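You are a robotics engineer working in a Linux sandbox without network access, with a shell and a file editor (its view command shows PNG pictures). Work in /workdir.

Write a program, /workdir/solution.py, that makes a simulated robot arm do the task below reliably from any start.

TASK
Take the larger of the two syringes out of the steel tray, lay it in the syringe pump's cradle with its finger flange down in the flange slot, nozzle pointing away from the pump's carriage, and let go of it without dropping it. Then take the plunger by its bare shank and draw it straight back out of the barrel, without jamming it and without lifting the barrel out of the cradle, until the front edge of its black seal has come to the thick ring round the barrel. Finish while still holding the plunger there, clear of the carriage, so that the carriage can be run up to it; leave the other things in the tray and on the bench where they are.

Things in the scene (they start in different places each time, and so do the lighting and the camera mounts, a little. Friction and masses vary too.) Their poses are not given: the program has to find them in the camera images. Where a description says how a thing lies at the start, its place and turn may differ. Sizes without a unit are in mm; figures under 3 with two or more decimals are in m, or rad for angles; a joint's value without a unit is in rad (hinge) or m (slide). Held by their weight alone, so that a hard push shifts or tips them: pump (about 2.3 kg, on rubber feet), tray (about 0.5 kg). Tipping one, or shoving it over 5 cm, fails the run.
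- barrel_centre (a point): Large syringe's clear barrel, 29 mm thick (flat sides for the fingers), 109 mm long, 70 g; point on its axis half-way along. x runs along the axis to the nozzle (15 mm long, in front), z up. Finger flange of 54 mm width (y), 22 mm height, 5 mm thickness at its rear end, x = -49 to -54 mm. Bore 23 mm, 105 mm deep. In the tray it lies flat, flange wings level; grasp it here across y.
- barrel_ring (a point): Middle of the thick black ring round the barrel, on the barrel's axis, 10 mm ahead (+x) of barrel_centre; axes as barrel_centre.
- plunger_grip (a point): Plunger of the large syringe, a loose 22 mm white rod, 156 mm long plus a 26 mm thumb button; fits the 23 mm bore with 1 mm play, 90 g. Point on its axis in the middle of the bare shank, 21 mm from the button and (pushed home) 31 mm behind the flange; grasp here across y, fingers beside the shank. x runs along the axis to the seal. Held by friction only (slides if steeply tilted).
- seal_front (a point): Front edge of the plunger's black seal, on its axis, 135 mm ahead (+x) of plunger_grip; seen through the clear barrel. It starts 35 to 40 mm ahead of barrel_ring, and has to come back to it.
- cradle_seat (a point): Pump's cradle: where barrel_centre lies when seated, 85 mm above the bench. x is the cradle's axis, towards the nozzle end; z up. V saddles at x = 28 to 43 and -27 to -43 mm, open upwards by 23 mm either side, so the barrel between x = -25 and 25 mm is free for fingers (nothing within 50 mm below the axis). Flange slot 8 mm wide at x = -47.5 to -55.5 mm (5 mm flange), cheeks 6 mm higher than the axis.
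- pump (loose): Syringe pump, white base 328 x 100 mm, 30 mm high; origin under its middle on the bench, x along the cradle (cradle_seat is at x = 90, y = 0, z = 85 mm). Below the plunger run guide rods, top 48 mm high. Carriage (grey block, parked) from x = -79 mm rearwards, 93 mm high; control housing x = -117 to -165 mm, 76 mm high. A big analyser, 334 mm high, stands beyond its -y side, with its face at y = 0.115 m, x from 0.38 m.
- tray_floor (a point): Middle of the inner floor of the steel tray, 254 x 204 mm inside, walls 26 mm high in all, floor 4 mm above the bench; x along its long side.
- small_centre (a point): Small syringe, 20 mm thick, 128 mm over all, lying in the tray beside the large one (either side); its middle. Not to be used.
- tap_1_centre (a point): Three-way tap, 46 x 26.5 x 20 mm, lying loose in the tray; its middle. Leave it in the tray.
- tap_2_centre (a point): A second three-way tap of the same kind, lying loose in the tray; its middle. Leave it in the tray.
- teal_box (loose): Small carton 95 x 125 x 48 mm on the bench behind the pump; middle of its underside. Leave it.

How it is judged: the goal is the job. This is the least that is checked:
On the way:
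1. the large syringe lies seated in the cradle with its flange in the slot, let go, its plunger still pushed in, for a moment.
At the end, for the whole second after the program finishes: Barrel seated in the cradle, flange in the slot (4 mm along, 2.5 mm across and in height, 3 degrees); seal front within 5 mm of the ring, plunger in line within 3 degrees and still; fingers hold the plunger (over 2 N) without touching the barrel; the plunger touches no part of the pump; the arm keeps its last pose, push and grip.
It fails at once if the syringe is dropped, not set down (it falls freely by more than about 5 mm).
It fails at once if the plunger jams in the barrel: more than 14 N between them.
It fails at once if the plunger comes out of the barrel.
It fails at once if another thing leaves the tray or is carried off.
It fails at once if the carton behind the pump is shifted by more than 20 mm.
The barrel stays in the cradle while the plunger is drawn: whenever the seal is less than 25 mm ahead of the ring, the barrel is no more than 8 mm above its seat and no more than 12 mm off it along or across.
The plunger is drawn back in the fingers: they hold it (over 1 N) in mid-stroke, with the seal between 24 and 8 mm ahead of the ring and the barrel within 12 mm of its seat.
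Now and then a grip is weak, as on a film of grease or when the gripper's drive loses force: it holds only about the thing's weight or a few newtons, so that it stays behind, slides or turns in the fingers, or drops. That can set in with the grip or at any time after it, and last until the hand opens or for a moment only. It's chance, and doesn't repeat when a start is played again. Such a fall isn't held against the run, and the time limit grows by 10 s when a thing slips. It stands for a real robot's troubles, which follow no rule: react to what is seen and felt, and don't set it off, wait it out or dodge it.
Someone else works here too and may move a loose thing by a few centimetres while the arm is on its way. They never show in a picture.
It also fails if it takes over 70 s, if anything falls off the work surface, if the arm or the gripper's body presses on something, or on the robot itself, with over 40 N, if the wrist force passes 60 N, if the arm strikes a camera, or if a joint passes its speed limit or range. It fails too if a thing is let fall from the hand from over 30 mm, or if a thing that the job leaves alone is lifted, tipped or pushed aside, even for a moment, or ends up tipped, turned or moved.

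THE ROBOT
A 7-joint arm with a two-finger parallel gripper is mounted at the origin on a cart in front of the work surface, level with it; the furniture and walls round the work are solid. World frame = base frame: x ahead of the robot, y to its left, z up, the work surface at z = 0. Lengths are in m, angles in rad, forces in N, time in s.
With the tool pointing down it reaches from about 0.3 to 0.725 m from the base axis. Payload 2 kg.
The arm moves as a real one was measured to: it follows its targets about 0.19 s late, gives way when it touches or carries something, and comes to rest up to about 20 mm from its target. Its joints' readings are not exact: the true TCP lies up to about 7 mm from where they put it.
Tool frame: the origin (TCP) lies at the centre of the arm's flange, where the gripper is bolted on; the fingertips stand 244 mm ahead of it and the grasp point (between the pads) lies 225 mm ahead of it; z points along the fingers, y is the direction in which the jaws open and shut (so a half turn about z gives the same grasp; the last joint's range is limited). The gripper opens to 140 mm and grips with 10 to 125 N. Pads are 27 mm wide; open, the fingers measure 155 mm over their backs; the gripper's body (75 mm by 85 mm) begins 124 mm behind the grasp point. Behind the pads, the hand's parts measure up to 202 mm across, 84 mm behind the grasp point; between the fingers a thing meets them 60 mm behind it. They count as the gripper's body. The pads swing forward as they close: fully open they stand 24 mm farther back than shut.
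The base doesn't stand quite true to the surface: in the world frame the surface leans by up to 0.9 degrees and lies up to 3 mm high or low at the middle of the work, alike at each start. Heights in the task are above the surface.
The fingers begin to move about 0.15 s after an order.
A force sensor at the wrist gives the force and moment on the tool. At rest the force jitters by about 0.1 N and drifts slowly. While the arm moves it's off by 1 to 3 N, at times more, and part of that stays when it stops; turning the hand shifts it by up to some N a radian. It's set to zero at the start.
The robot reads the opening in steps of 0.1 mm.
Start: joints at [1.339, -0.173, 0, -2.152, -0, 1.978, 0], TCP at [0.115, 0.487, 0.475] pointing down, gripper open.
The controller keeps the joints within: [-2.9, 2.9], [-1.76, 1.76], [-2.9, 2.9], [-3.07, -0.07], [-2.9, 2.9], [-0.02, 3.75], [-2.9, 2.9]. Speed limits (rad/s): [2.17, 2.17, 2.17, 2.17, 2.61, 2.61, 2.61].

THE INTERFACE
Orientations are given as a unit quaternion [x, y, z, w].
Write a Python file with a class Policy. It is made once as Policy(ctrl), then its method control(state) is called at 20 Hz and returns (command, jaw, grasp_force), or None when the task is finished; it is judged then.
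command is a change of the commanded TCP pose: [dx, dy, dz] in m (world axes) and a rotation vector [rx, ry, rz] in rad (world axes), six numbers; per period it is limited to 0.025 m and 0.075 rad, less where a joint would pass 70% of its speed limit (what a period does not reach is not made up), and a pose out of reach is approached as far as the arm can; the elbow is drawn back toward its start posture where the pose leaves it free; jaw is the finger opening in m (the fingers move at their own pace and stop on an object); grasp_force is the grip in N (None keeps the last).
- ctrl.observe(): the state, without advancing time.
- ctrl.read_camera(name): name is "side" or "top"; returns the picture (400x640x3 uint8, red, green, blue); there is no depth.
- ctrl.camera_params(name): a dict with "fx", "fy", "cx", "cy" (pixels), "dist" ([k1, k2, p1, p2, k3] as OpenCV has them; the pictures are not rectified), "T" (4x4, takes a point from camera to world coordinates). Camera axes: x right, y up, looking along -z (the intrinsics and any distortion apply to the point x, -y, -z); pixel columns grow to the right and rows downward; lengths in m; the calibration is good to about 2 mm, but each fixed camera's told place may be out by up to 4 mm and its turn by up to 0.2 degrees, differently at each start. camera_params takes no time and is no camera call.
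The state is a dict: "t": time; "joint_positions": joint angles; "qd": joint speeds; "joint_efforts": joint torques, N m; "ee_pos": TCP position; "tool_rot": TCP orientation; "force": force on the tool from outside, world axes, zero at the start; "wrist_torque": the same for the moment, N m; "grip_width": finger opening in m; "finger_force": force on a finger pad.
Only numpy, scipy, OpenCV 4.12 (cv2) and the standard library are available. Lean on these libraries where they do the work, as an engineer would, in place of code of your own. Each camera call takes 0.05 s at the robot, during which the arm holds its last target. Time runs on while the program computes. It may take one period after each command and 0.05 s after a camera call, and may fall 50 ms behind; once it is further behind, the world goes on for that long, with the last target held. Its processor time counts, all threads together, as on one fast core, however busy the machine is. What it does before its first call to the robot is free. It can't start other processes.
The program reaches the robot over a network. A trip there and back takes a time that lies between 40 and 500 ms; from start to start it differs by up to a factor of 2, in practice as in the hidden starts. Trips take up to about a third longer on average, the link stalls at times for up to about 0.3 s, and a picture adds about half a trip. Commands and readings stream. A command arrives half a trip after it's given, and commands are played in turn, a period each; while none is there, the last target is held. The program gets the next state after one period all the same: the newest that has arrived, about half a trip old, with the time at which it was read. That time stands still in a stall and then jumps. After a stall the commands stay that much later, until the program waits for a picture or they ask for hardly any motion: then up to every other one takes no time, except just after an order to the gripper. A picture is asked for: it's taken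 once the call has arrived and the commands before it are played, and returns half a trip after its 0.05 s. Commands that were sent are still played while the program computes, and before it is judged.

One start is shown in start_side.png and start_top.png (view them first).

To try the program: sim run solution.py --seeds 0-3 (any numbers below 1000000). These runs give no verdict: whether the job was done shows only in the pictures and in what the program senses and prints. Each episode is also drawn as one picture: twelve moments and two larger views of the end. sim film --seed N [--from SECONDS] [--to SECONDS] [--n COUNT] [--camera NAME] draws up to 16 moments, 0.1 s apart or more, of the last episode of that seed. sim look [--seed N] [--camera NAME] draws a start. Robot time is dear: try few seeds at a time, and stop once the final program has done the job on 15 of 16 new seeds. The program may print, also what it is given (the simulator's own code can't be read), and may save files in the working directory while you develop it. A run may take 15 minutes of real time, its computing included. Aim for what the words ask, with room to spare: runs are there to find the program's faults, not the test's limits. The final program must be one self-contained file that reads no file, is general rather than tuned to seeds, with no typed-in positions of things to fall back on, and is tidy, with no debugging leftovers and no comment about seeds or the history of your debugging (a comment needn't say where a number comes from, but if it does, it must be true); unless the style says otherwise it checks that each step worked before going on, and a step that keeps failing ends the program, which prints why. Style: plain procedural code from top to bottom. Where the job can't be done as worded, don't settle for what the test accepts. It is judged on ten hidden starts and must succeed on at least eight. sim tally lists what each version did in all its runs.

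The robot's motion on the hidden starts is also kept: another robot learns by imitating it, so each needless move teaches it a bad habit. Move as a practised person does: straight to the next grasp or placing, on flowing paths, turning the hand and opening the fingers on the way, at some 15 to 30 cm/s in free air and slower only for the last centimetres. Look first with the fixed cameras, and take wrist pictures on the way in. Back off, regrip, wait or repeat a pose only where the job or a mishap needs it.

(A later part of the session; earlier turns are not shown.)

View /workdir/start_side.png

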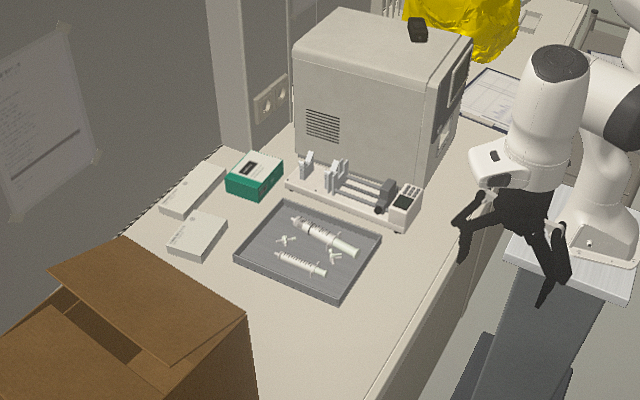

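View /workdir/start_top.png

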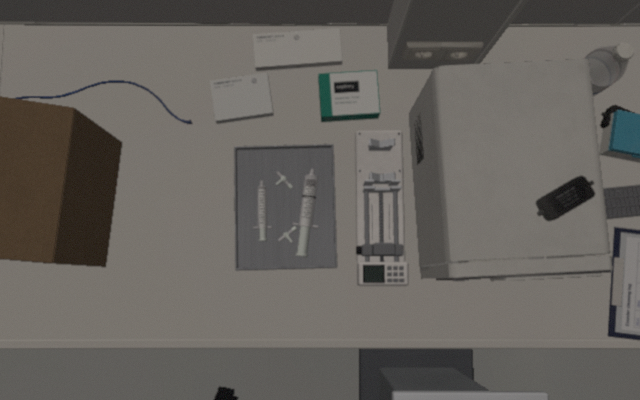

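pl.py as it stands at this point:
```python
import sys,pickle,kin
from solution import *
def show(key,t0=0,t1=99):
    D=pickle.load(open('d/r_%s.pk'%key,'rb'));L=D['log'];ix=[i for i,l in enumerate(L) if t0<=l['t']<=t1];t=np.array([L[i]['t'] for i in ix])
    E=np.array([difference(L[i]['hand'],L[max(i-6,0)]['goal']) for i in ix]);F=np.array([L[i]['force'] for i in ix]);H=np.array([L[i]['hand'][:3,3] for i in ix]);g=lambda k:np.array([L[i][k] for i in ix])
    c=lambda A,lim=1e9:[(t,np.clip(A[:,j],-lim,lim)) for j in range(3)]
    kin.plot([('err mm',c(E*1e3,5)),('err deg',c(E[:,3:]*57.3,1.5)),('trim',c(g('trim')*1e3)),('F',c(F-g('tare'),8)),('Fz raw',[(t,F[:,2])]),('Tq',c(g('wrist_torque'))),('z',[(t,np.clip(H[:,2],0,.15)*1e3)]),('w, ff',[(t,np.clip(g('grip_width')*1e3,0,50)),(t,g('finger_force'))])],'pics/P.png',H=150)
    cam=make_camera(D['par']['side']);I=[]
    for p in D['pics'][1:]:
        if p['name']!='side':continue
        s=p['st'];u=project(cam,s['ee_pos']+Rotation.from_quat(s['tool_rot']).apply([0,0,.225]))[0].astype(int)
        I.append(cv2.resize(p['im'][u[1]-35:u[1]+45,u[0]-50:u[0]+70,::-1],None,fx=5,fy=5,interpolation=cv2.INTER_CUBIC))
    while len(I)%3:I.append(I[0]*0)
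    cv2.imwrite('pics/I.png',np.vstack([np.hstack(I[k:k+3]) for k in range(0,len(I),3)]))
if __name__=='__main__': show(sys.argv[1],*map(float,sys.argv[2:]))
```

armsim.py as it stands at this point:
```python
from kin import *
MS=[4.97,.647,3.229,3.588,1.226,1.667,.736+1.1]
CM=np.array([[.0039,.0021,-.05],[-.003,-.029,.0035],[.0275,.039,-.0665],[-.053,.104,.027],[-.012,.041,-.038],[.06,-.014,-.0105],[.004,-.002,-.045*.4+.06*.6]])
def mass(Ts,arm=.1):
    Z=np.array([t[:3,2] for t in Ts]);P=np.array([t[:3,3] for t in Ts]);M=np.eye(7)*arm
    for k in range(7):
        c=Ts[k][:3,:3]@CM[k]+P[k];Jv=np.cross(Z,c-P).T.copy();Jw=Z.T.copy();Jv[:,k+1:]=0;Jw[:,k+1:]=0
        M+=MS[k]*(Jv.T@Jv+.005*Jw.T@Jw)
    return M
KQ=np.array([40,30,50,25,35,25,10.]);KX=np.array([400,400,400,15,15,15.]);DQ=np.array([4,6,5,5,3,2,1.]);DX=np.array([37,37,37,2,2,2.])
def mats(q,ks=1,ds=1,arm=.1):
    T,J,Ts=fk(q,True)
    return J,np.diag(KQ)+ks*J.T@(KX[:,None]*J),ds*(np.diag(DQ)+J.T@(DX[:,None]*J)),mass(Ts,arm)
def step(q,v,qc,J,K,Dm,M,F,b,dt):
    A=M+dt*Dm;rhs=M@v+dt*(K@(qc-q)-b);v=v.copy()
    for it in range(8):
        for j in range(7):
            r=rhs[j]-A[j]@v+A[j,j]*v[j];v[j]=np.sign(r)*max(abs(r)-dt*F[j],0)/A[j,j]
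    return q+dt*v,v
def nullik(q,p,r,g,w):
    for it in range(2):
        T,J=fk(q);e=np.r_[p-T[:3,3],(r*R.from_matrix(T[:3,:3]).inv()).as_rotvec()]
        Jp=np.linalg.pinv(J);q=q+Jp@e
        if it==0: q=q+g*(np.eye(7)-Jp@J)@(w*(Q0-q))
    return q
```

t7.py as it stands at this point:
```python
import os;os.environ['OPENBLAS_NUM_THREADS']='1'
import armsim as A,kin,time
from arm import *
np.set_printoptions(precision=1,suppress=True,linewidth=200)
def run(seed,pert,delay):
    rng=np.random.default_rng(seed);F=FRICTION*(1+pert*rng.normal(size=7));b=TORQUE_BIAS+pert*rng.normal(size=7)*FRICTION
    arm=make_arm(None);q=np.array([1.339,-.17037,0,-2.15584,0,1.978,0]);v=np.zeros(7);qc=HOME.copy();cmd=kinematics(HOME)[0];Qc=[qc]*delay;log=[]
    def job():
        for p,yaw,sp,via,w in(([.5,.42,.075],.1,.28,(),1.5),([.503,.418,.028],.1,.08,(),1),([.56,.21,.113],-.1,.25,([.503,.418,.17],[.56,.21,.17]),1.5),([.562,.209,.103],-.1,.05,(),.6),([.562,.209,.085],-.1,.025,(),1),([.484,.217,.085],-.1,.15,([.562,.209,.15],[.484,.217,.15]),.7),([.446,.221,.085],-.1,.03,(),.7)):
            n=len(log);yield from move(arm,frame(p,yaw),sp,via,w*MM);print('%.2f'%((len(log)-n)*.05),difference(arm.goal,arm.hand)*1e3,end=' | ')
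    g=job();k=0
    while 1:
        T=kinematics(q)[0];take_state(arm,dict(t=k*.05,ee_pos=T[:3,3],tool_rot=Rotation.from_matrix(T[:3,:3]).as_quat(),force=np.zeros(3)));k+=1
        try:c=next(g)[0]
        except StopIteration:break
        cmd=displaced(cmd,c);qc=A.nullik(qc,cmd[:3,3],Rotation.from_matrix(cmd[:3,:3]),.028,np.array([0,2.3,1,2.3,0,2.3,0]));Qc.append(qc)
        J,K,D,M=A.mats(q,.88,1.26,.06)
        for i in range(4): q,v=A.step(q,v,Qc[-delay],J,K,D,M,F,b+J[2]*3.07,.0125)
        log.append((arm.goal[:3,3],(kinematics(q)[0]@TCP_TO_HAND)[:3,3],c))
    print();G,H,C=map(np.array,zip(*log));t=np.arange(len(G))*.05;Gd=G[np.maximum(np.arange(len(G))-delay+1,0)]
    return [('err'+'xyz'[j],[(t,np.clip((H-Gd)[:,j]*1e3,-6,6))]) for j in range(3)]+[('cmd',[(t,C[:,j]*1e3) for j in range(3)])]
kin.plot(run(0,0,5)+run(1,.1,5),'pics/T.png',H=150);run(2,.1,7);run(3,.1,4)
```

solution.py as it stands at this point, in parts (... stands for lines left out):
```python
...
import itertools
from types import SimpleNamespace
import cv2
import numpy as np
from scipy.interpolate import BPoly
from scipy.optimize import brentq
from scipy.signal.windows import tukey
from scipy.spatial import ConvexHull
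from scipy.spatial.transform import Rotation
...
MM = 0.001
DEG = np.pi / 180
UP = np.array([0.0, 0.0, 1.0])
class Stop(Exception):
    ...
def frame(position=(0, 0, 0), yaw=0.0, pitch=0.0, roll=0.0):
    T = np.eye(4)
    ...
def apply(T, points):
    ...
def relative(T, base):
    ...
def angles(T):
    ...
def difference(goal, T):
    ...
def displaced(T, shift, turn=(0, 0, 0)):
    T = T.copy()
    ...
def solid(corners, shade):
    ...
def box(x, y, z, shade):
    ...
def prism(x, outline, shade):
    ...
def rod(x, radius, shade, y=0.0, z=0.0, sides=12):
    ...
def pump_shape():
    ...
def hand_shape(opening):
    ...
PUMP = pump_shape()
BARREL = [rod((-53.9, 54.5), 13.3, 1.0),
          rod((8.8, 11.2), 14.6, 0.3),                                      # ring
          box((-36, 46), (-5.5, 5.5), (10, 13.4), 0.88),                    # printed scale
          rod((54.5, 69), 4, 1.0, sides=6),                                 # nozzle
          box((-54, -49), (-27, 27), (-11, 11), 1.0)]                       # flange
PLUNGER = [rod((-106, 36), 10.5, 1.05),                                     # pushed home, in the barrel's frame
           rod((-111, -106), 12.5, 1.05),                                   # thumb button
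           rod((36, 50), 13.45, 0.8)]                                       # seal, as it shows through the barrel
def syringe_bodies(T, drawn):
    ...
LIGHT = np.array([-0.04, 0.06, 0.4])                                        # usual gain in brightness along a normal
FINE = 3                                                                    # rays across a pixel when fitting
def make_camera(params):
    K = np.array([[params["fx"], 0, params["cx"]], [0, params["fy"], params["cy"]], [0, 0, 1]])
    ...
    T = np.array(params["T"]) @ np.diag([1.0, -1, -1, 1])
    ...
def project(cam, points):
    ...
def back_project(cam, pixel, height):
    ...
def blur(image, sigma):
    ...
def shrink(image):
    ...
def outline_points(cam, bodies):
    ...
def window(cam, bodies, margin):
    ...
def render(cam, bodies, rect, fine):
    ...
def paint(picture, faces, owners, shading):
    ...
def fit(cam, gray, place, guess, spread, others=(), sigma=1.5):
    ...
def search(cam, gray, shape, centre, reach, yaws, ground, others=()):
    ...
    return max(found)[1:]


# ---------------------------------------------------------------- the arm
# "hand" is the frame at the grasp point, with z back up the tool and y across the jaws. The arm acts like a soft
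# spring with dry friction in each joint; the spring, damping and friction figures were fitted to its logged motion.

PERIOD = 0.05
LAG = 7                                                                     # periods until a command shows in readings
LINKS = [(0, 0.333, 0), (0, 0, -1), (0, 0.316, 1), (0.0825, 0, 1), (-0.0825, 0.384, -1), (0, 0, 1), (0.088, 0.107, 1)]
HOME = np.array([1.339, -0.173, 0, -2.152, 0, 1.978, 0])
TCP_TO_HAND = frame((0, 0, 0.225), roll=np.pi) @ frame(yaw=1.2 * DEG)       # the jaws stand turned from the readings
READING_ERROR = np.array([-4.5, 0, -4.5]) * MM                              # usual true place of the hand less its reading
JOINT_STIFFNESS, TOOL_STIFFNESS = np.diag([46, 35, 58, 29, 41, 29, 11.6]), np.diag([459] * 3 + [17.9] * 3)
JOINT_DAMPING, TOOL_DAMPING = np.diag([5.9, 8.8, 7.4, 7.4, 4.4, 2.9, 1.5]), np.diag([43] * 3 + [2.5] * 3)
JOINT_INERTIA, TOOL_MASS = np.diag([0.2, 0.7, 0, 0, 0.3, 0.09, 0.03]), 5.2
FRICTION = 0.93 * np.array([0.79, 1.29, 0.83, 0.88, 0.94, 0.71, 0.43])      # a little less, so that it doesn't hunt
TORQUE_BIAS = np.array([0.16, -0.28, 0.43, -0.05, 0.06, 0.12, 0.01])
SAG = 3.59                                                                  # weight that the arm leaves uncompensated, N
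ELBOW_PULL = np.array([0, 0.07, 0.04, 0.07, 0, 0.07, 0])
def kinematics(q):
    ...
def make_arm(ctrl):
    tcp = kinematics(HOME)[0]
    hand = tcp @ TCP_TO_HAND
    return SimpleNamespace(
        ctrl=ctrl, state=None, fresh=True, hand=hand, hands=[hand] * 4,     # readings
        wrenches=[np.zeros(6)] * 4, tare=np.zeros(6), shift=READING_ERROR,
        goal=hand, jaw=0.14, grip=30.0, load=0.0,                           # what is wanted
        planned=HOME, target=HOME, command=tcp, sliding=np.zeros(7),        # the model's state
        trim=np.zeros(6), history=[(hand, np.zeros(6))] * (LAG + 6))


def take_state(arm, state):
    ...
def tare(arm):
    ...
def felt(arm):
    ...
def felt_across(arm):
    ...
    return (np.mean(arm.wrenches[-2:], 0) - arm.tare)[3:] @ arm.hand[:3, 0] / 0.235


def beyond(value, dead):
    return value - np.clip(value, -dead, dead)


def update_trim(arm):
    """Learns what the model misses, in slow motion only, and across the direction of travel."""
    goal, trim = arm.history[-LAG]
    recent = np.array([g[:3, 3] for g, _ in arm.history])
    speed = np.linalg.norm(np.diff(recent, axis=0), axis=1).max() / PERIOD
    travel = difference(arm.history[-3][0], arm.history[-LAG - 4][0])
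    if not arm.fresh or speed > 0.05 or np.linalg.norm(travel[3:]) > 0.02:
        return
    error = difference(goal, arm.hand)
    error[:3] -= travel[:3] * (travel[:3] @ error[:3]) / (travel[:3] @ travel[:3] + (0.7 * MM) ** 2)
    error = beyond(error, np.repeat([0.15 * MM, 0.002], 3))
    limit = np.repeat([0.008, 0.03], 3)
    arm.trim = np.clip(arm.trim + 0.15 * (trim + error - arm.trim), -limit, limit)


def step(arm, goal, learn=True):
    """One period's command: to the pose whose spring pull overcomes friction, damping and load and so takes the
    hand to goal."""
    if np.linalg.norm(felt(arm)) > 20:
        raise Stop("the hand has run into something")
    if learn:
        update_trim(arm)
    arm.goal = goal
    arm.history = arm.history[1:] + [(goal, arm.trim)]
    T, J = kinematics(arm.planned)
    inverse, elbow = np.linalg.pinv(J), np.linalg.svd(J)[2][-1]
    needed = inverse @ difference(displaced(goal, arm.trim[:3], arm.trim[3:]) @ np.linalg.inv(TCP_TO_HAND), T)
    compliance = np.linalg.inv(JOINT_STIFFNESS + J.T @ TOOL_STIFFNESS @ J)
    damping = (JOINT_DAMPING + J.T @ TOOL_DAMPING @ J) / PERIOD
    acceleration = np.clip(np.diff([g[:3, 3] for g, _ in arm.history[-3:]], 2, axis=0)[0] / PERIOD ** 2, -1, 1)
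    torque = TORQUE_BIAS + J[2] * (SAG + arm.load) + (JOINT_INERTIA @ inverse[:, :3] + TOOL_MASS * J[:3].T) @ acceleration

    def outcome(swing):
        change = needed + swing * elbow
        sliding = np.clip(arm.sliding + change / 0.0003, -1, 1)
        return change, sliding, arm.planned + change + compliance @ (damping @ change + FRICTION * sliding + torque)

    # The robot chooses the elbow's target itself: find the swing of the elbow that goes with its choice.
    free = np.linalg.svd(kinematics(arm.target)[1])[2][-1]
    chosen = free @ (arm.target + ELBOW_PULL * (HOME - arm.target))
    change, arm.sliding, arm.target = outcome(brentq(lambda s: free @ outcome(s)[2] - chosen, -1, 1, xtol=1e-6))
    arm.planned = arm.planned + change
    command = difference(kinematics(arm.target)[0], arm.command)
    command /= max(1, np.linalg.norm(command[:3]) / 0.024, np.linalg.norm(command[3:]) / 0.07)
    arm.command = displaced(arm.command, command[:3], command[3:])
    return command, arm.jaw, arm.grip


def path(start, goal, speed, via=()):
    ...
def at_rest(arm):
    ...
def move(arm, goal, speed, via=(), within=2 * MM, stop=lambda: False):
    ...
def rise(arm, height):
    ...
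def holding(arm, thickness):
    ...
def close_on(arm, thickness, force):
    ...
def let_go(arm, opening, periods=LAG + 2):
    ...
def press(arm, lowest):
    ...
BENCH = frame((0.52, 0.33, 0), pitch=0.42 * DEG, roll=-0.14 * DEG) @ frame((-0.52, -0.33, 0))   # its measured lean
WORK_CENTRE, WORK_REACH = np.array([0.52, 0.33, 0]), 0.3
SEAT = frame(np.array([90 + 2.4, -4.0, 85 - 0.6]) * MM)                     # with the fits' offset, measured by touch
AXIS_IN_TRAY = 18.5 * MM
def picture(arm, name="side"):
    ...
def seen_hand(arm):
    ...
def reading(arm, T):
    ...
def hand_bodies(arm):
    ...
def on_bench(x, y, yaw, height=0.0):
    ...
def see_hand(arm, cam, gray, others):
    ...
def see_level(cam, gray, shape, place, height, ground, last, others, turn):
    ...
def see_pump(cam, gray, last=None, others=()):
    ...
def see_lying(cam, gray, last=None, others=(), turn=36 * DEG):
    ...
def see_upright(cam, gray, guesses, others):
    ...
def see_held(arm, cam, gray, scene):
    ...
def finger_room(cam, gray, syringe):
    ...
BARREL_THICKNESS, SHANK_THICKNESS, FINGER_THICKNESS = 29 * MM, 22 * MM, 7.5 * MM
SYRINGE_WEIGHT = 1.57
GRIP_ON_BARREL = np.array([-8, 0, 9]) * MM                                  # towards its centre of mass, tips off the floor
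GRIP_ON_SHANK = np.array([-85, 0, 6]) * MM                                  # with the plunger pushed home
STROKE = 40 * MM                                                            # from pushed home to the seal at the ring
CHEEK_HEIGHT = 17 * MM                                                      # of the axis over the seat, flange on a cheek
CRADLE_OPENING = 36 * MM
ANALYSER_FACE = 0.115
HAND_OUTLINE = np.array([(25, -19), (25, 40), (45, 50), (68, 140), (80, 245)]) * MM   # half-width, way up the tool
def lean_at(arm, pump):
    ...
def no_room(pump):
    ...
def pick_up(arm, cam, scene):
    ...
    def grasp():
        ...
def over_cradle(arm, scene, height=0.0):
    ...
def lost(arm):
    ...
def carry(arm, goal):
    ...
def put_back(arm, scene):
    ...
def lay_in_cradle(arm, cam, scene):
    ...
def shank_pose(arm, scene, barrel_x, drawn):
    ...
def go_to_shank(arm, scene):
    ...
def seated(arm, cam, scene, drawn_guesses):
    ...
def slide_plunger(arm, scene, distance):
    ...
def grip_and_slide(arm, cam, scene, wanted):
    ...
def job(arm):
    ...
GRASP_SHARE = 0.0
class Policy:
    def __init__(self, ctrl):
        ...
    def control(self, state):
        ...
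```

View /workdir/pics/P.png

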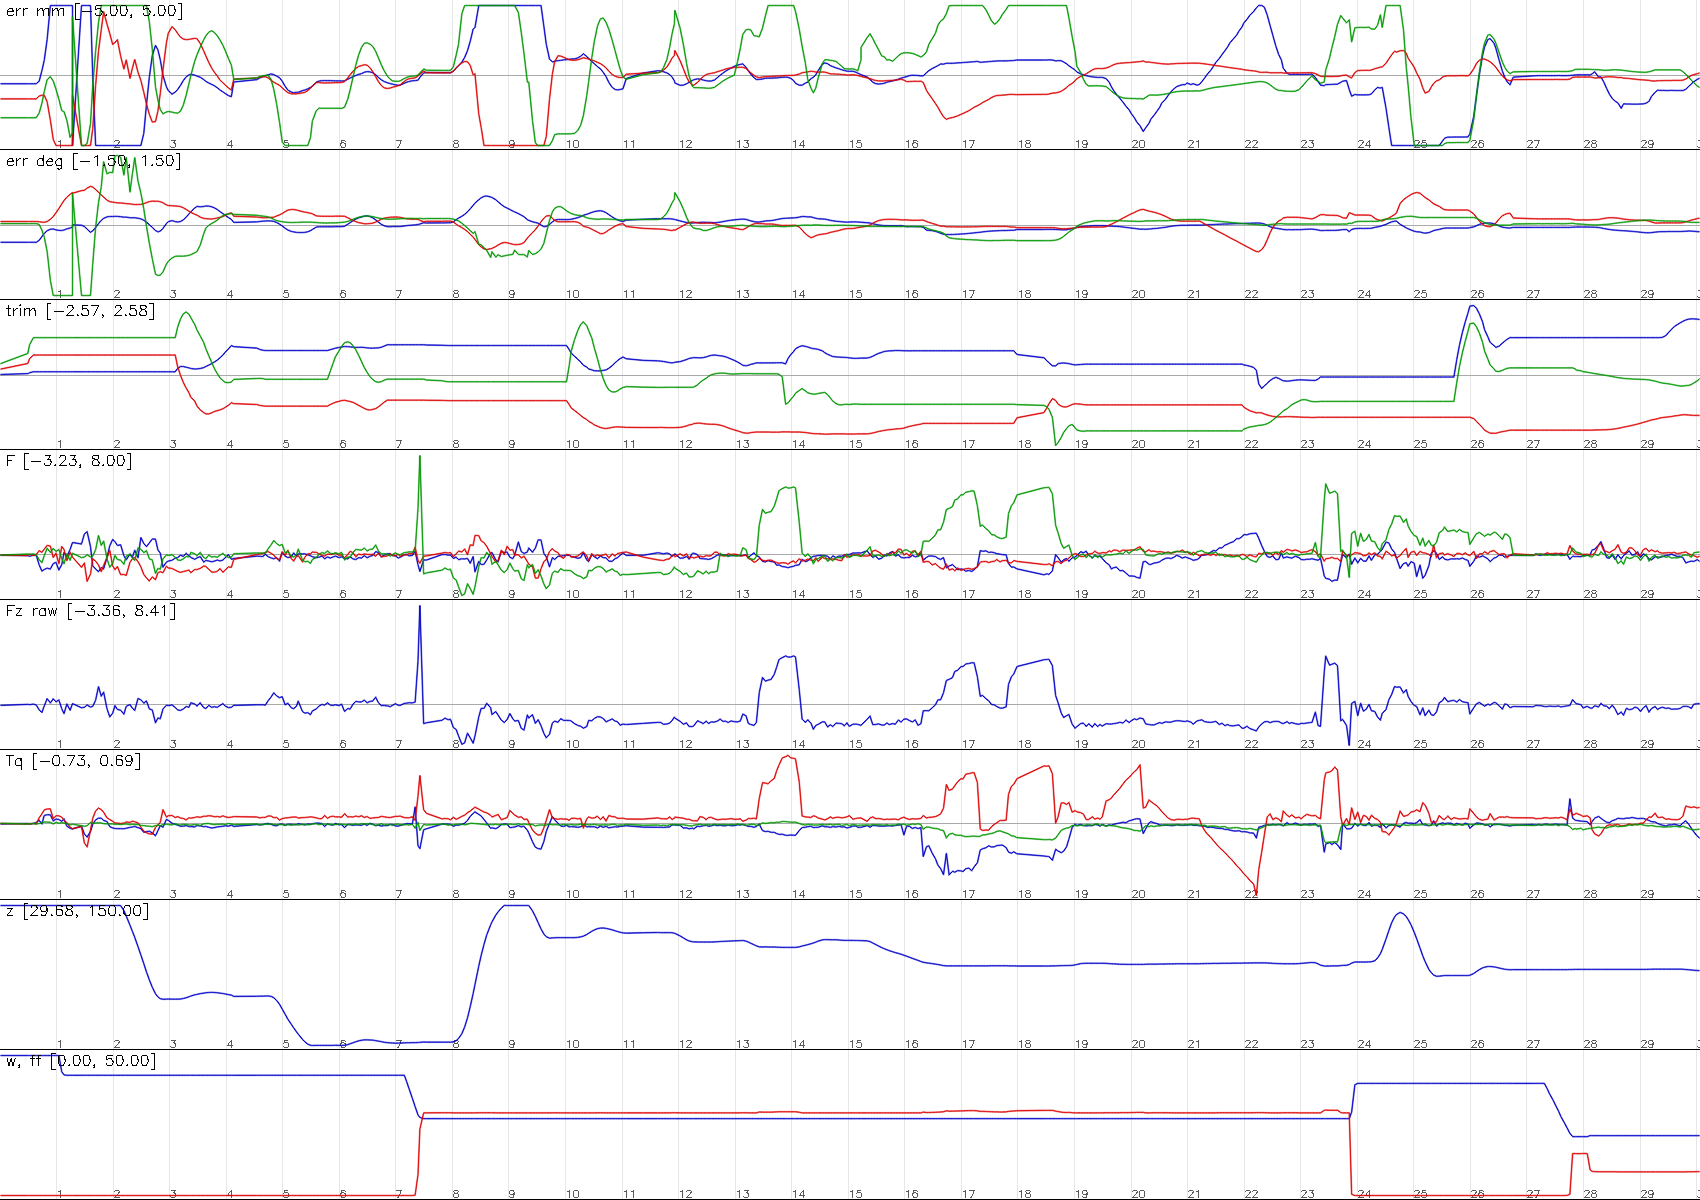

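```bash
cd /workdir; sed -i "s/F-g('tare')/F-g('tare')[:,:3]/" pl.py; python3 pl.py 0.38994
```

View /workdir/pics/P.png

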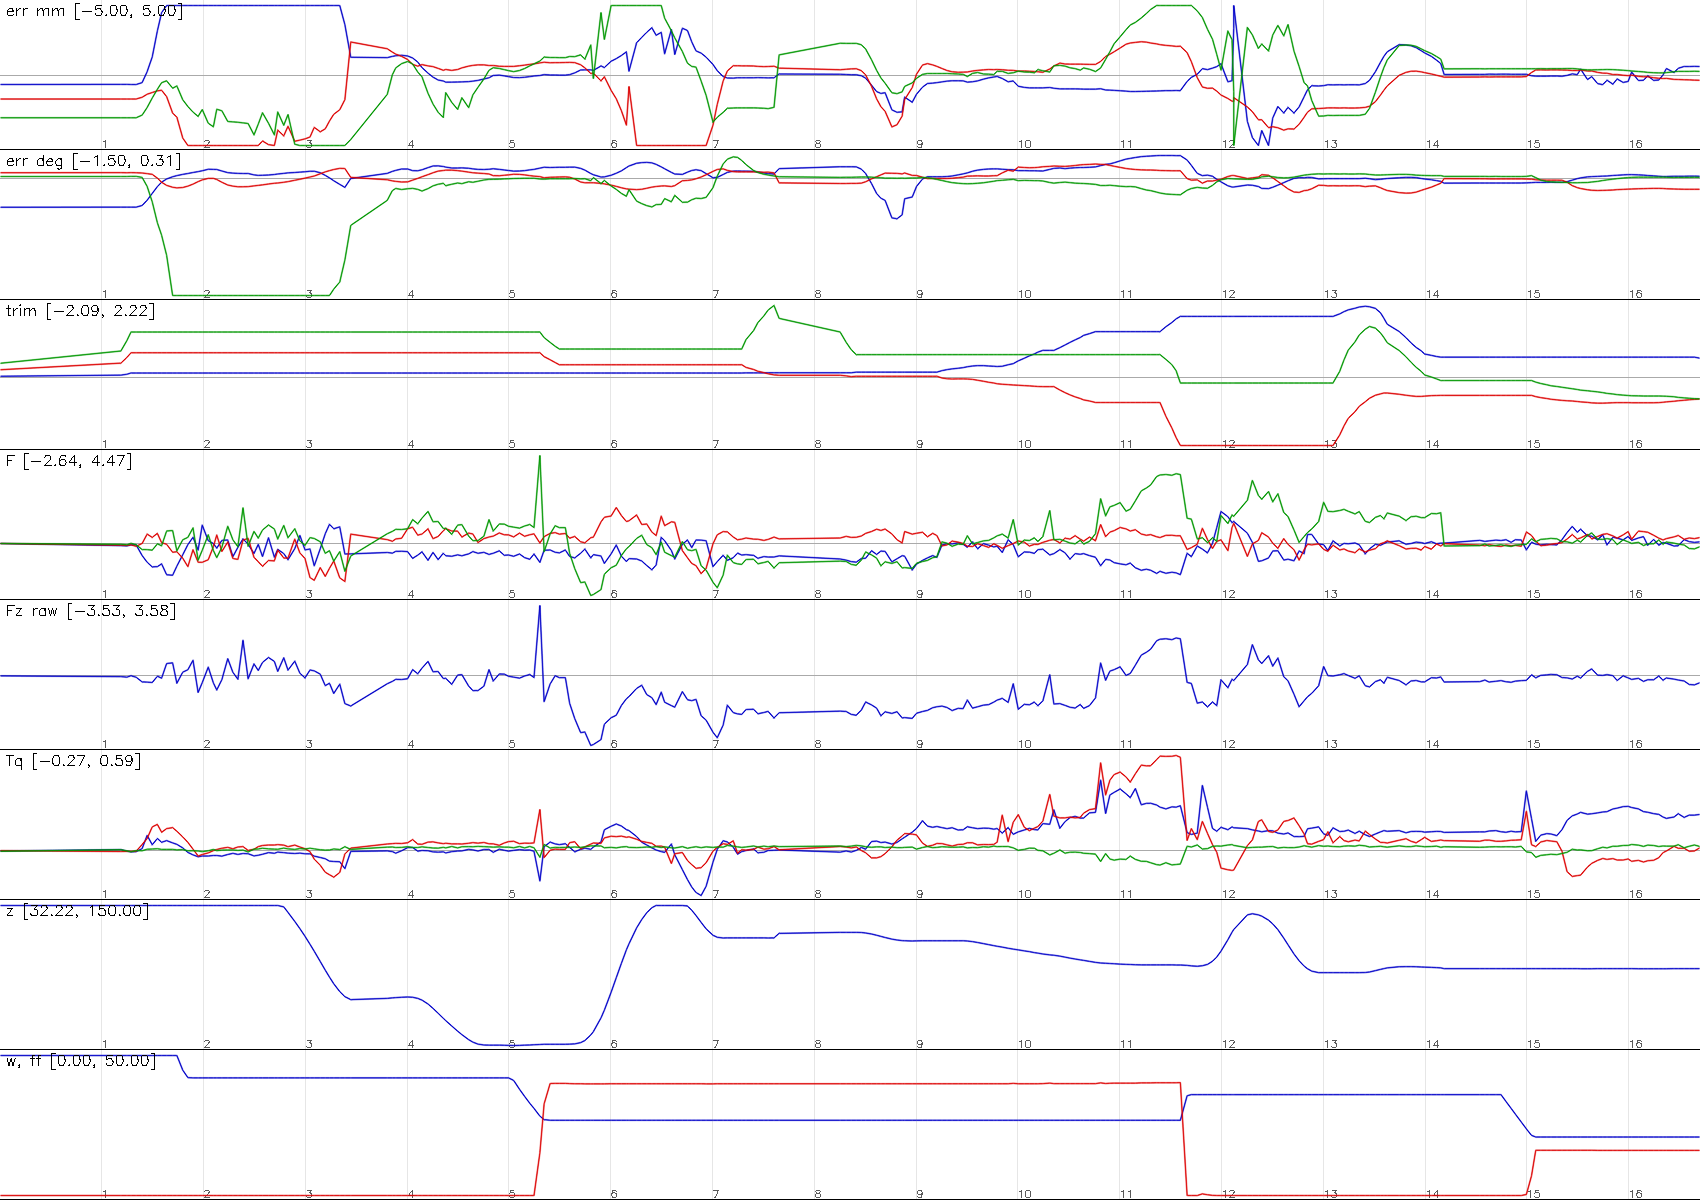

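```bash
cd /workdir; python3 - <<'E'
s=open('solution.py').read()
s=s.replace("""    limit = np.repeat([0.008, 0.03], 3)
    arm.trim = np.clip(arm.trim + 0.15 * (trim + error - arm.trim), -limit, limit)
""","""    rate, limit = np.repeat([RATE * MM, 0.0006], 3), np.repeat([0.006, 0.02], 3)
    arm.trim = np.clip(arm.trim + np.clip(0.15 * (trim + error - arm.trim), -rate, rate), -limit, limit)
""")
s=s.replace("""    if learn:
        update_trim(arm)
""","""    arm.free_for = arm.free_for + 1 if free else 0
    if arm.free_for > LAG:
        update_trim(arm)
""").replace("goal, learn=True","goal, free=True").replace("learn=","free=").replace("trim=np.zeros(6), history","trim=np.zeros(6), free_for=0, history")
s=s.replace("""    free = np.linalg.svd(kinematics(arm.target)[1])[2][-1]
    chosen = free @""","""    spare = np.linalg.svd(kinematics(arm.target)[1])[2][-1]
    chosen = spare @""").replace("lambda s: free @","lambda s: spare @")
s=s.replace("damping = (JOINT_DAMPING","damping = DS * (JOINT_DAMPING").replace("J[:3].T) @ acceleration","J[:3].T) @ acceleration * MS").replace("PERIOD = 0.05","PERIOD = 0.05\nRATE, DS, MS = 0.08, 1, 1")
open('solution.py','w').write(s)
E
cat > t7.py <<'E'
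import os;os.environ['OPENBLAS_NUM_THREADS']='1'
import armsim as A,kin,solution as S
from solution import *
from multiprocessing import Pool
np.set_printoptions(precision=1,suppress=True,linewidth=200)
def run(a):
  S.DS,S.MS,S.RATE=a;out=[]
  for seed,pert,delay in((0,0,4),(1,.05,5),(2,.05,6)):
    rng=np.random.default_rng(seed);F=FRICTION/.93*(1+pert*rng.normal(size=7));b=TORQUE_BIAS+pert*rng.normal(size=7)*FRICTION
    arm=make_arm(None);q=np.array([1.339,-.17037,0,-2.15584,0,1.978,0]);v=np.zeros(7);qc=HOME.copy();cmd=kinematics(HOME)[0];Qc=[qc]*delay;log=[];o=[]
    def job():
        for p,yaw,sp,via,w in(([.5,.42,.075],.1,.28,([.5,.42,.135],),3),([.503,.418,.032],.1,.08,(),1.5),([.56,.21,.122],-.1,.24,([.503,.418,.167],[.56,.21,.167]),2),([.562,.209,.117],-.1,.08,(),.8),([.562,.209,.096],-.1,.025,(),1),([.484,.217,.093],-.1,.17,([.562,.209,.154],[.484,.217,.151]),1.2),([.446,.221,.093],-.1,.04,(),1.5)):
            n=len(log)+len(list(path(arm.goal,frame(p,yaw),sp,via)));yield from move(arm,frame(p,yaw),sp,via,w*MM);w=len(log)-n;e=[]
            for i in range(8): yield None;e.append(np.linalg.norm(difference(arm.goal,arm.hand)[:3])*1e3)
            o.append((w*.05,e[2],e[-1]))
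    g=job();k=0
    while 1:
        T=kinematics(q)[0];take_state(arm,dict(t=k*.05,ee_pos=T[:3,3],tool_rot=Rotation.from_matrix(T[:3,:3]).as_quat(),force=np.zeros(3),wrist_torque=np.zeros(3)));k+=1
        try:c=next(g)
        except StopIteration:break
        if c is not None:
            cmd=displaced(cmd,c[0][:3],c[0][3:]);qc=A.nullik(qc,cmd[:3,3],Rotation.from_matrix(cmd[:3,:3]),.04,np.array([0,1.75,1,1.75,0,1.75,0]))
        Qc.append(qc);J,_,_,M=A.mats(q,arm=0);K=JOINT_STIFFNESS+J.T@TOOL_STIFFNESS@J;D=JOINT_DAMPING+J.T@TOOL_DAMPING@J
        for i in range(2): q,v=A.step(q,v,Qc[-delay],J,K,D,M*1.08+.028*np.eye(7),F,b+J[2]*SAG,.025)
        log.append(0)
    out.append(o)
  return a,np.mean(out,0).T
with Pool(4) as p:
    for a,o in p.map(run,[(d,m,r) for d in(1,.85,.7) for m in(1.2,.9,.6) for r in(.08,)]): print(a,'wait',o[0],'%.1f'%o[0].sum(),'err',o[1],o[2],'%.2f'%o[2].mean())
E
python3 t7.py
```

```text
(1, 1.2, 0.08) wait [0.  0.1 0.3 0.3 0.2 0.8 0.1] 1.7 err [2.1 1.1 1.7 0.5 0.2 1.  0.3] [2.  1.3 1.7 0.4 0.2 1.7 0.3] 1.08
(1, 0.9, 0.08) wait [0.4 0.1 0.7 0.3 0.2 0.8 0.1] 2.6 err [1.1 2.  0.5 0.4 0.4 1.7 0.4] [0.6 2.1 1.3 0.3 0.4 1.8 0.4] 1.01
(1, 0.6, 0.08) wait [0.5 0.1 0.8 0.3 0.2 1.4 0.1] 3.2 err [1.4 3.1 0.7 0.4 0.6 0.9 0.7] [0.7 3.2 1.4 0.2 0.6 0.9 0.6] 1.10
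(0.85, 1.2, 0.08) wait [0.1 0.1 0.1 0.2 0.2 0.1 0.1] 0.9 err [1.7 0.4 1.4 0.5 0.2 0.7 0.4] [0.9 0.6 0.7 0.4 0.2 0.6 0.4] 0.53
(0.85, 0.9, 0.08) wait [0.1 0.1 0.2 0.2 0.2 0.1 0.1] 0.9 err [1.9 1.3 1.6 0.4 0.1 1.3 0.3] [1.8 1.4 1.6 0.4 0.1 1.3 0.3] 1.00
(0.85, 0.6, 0.08) wait [0.4 0.1 0.7 0.3 0.2 1.1 0.1] 2.9 err [1.2 2.4 0.5 0.4 0.4 1.1 0.5] [0.8 2.4 1.1 0.3 0.4 1.1 0.5] 0.93
(0.7, 1.2, 0.08) wait [0.3 0.1 0.1 0.2 0.2 0.4 0.1] 1.5 err [2.8 0.9 1.2 0.5 0.4 0.4 0.8] [2.7 0.7 0.7 0.4 0.4 0.4 0.6] 0.83
(0.7, 0.9, 0.08) wait [0.1 0.1 0.1 0.2 0.2 0.1 0.1] 1.0 err [2.2 0.8 0.6 0.5 0.2 0.1 0.5] [2.1 0.9 0.6 0.4 0.2 0.2 0.4] 0.67
(0.7, 0.6, 0.08) wait [0.4 0.1 0.3 0.2 0.3 0.8 0.1] 2.2 err [1.4 1.7 1.5 0.5 0.2 1.3 0.6] [0.4 1.7 1.5 0.4 0.2 1.5 0.6] 0.91
```

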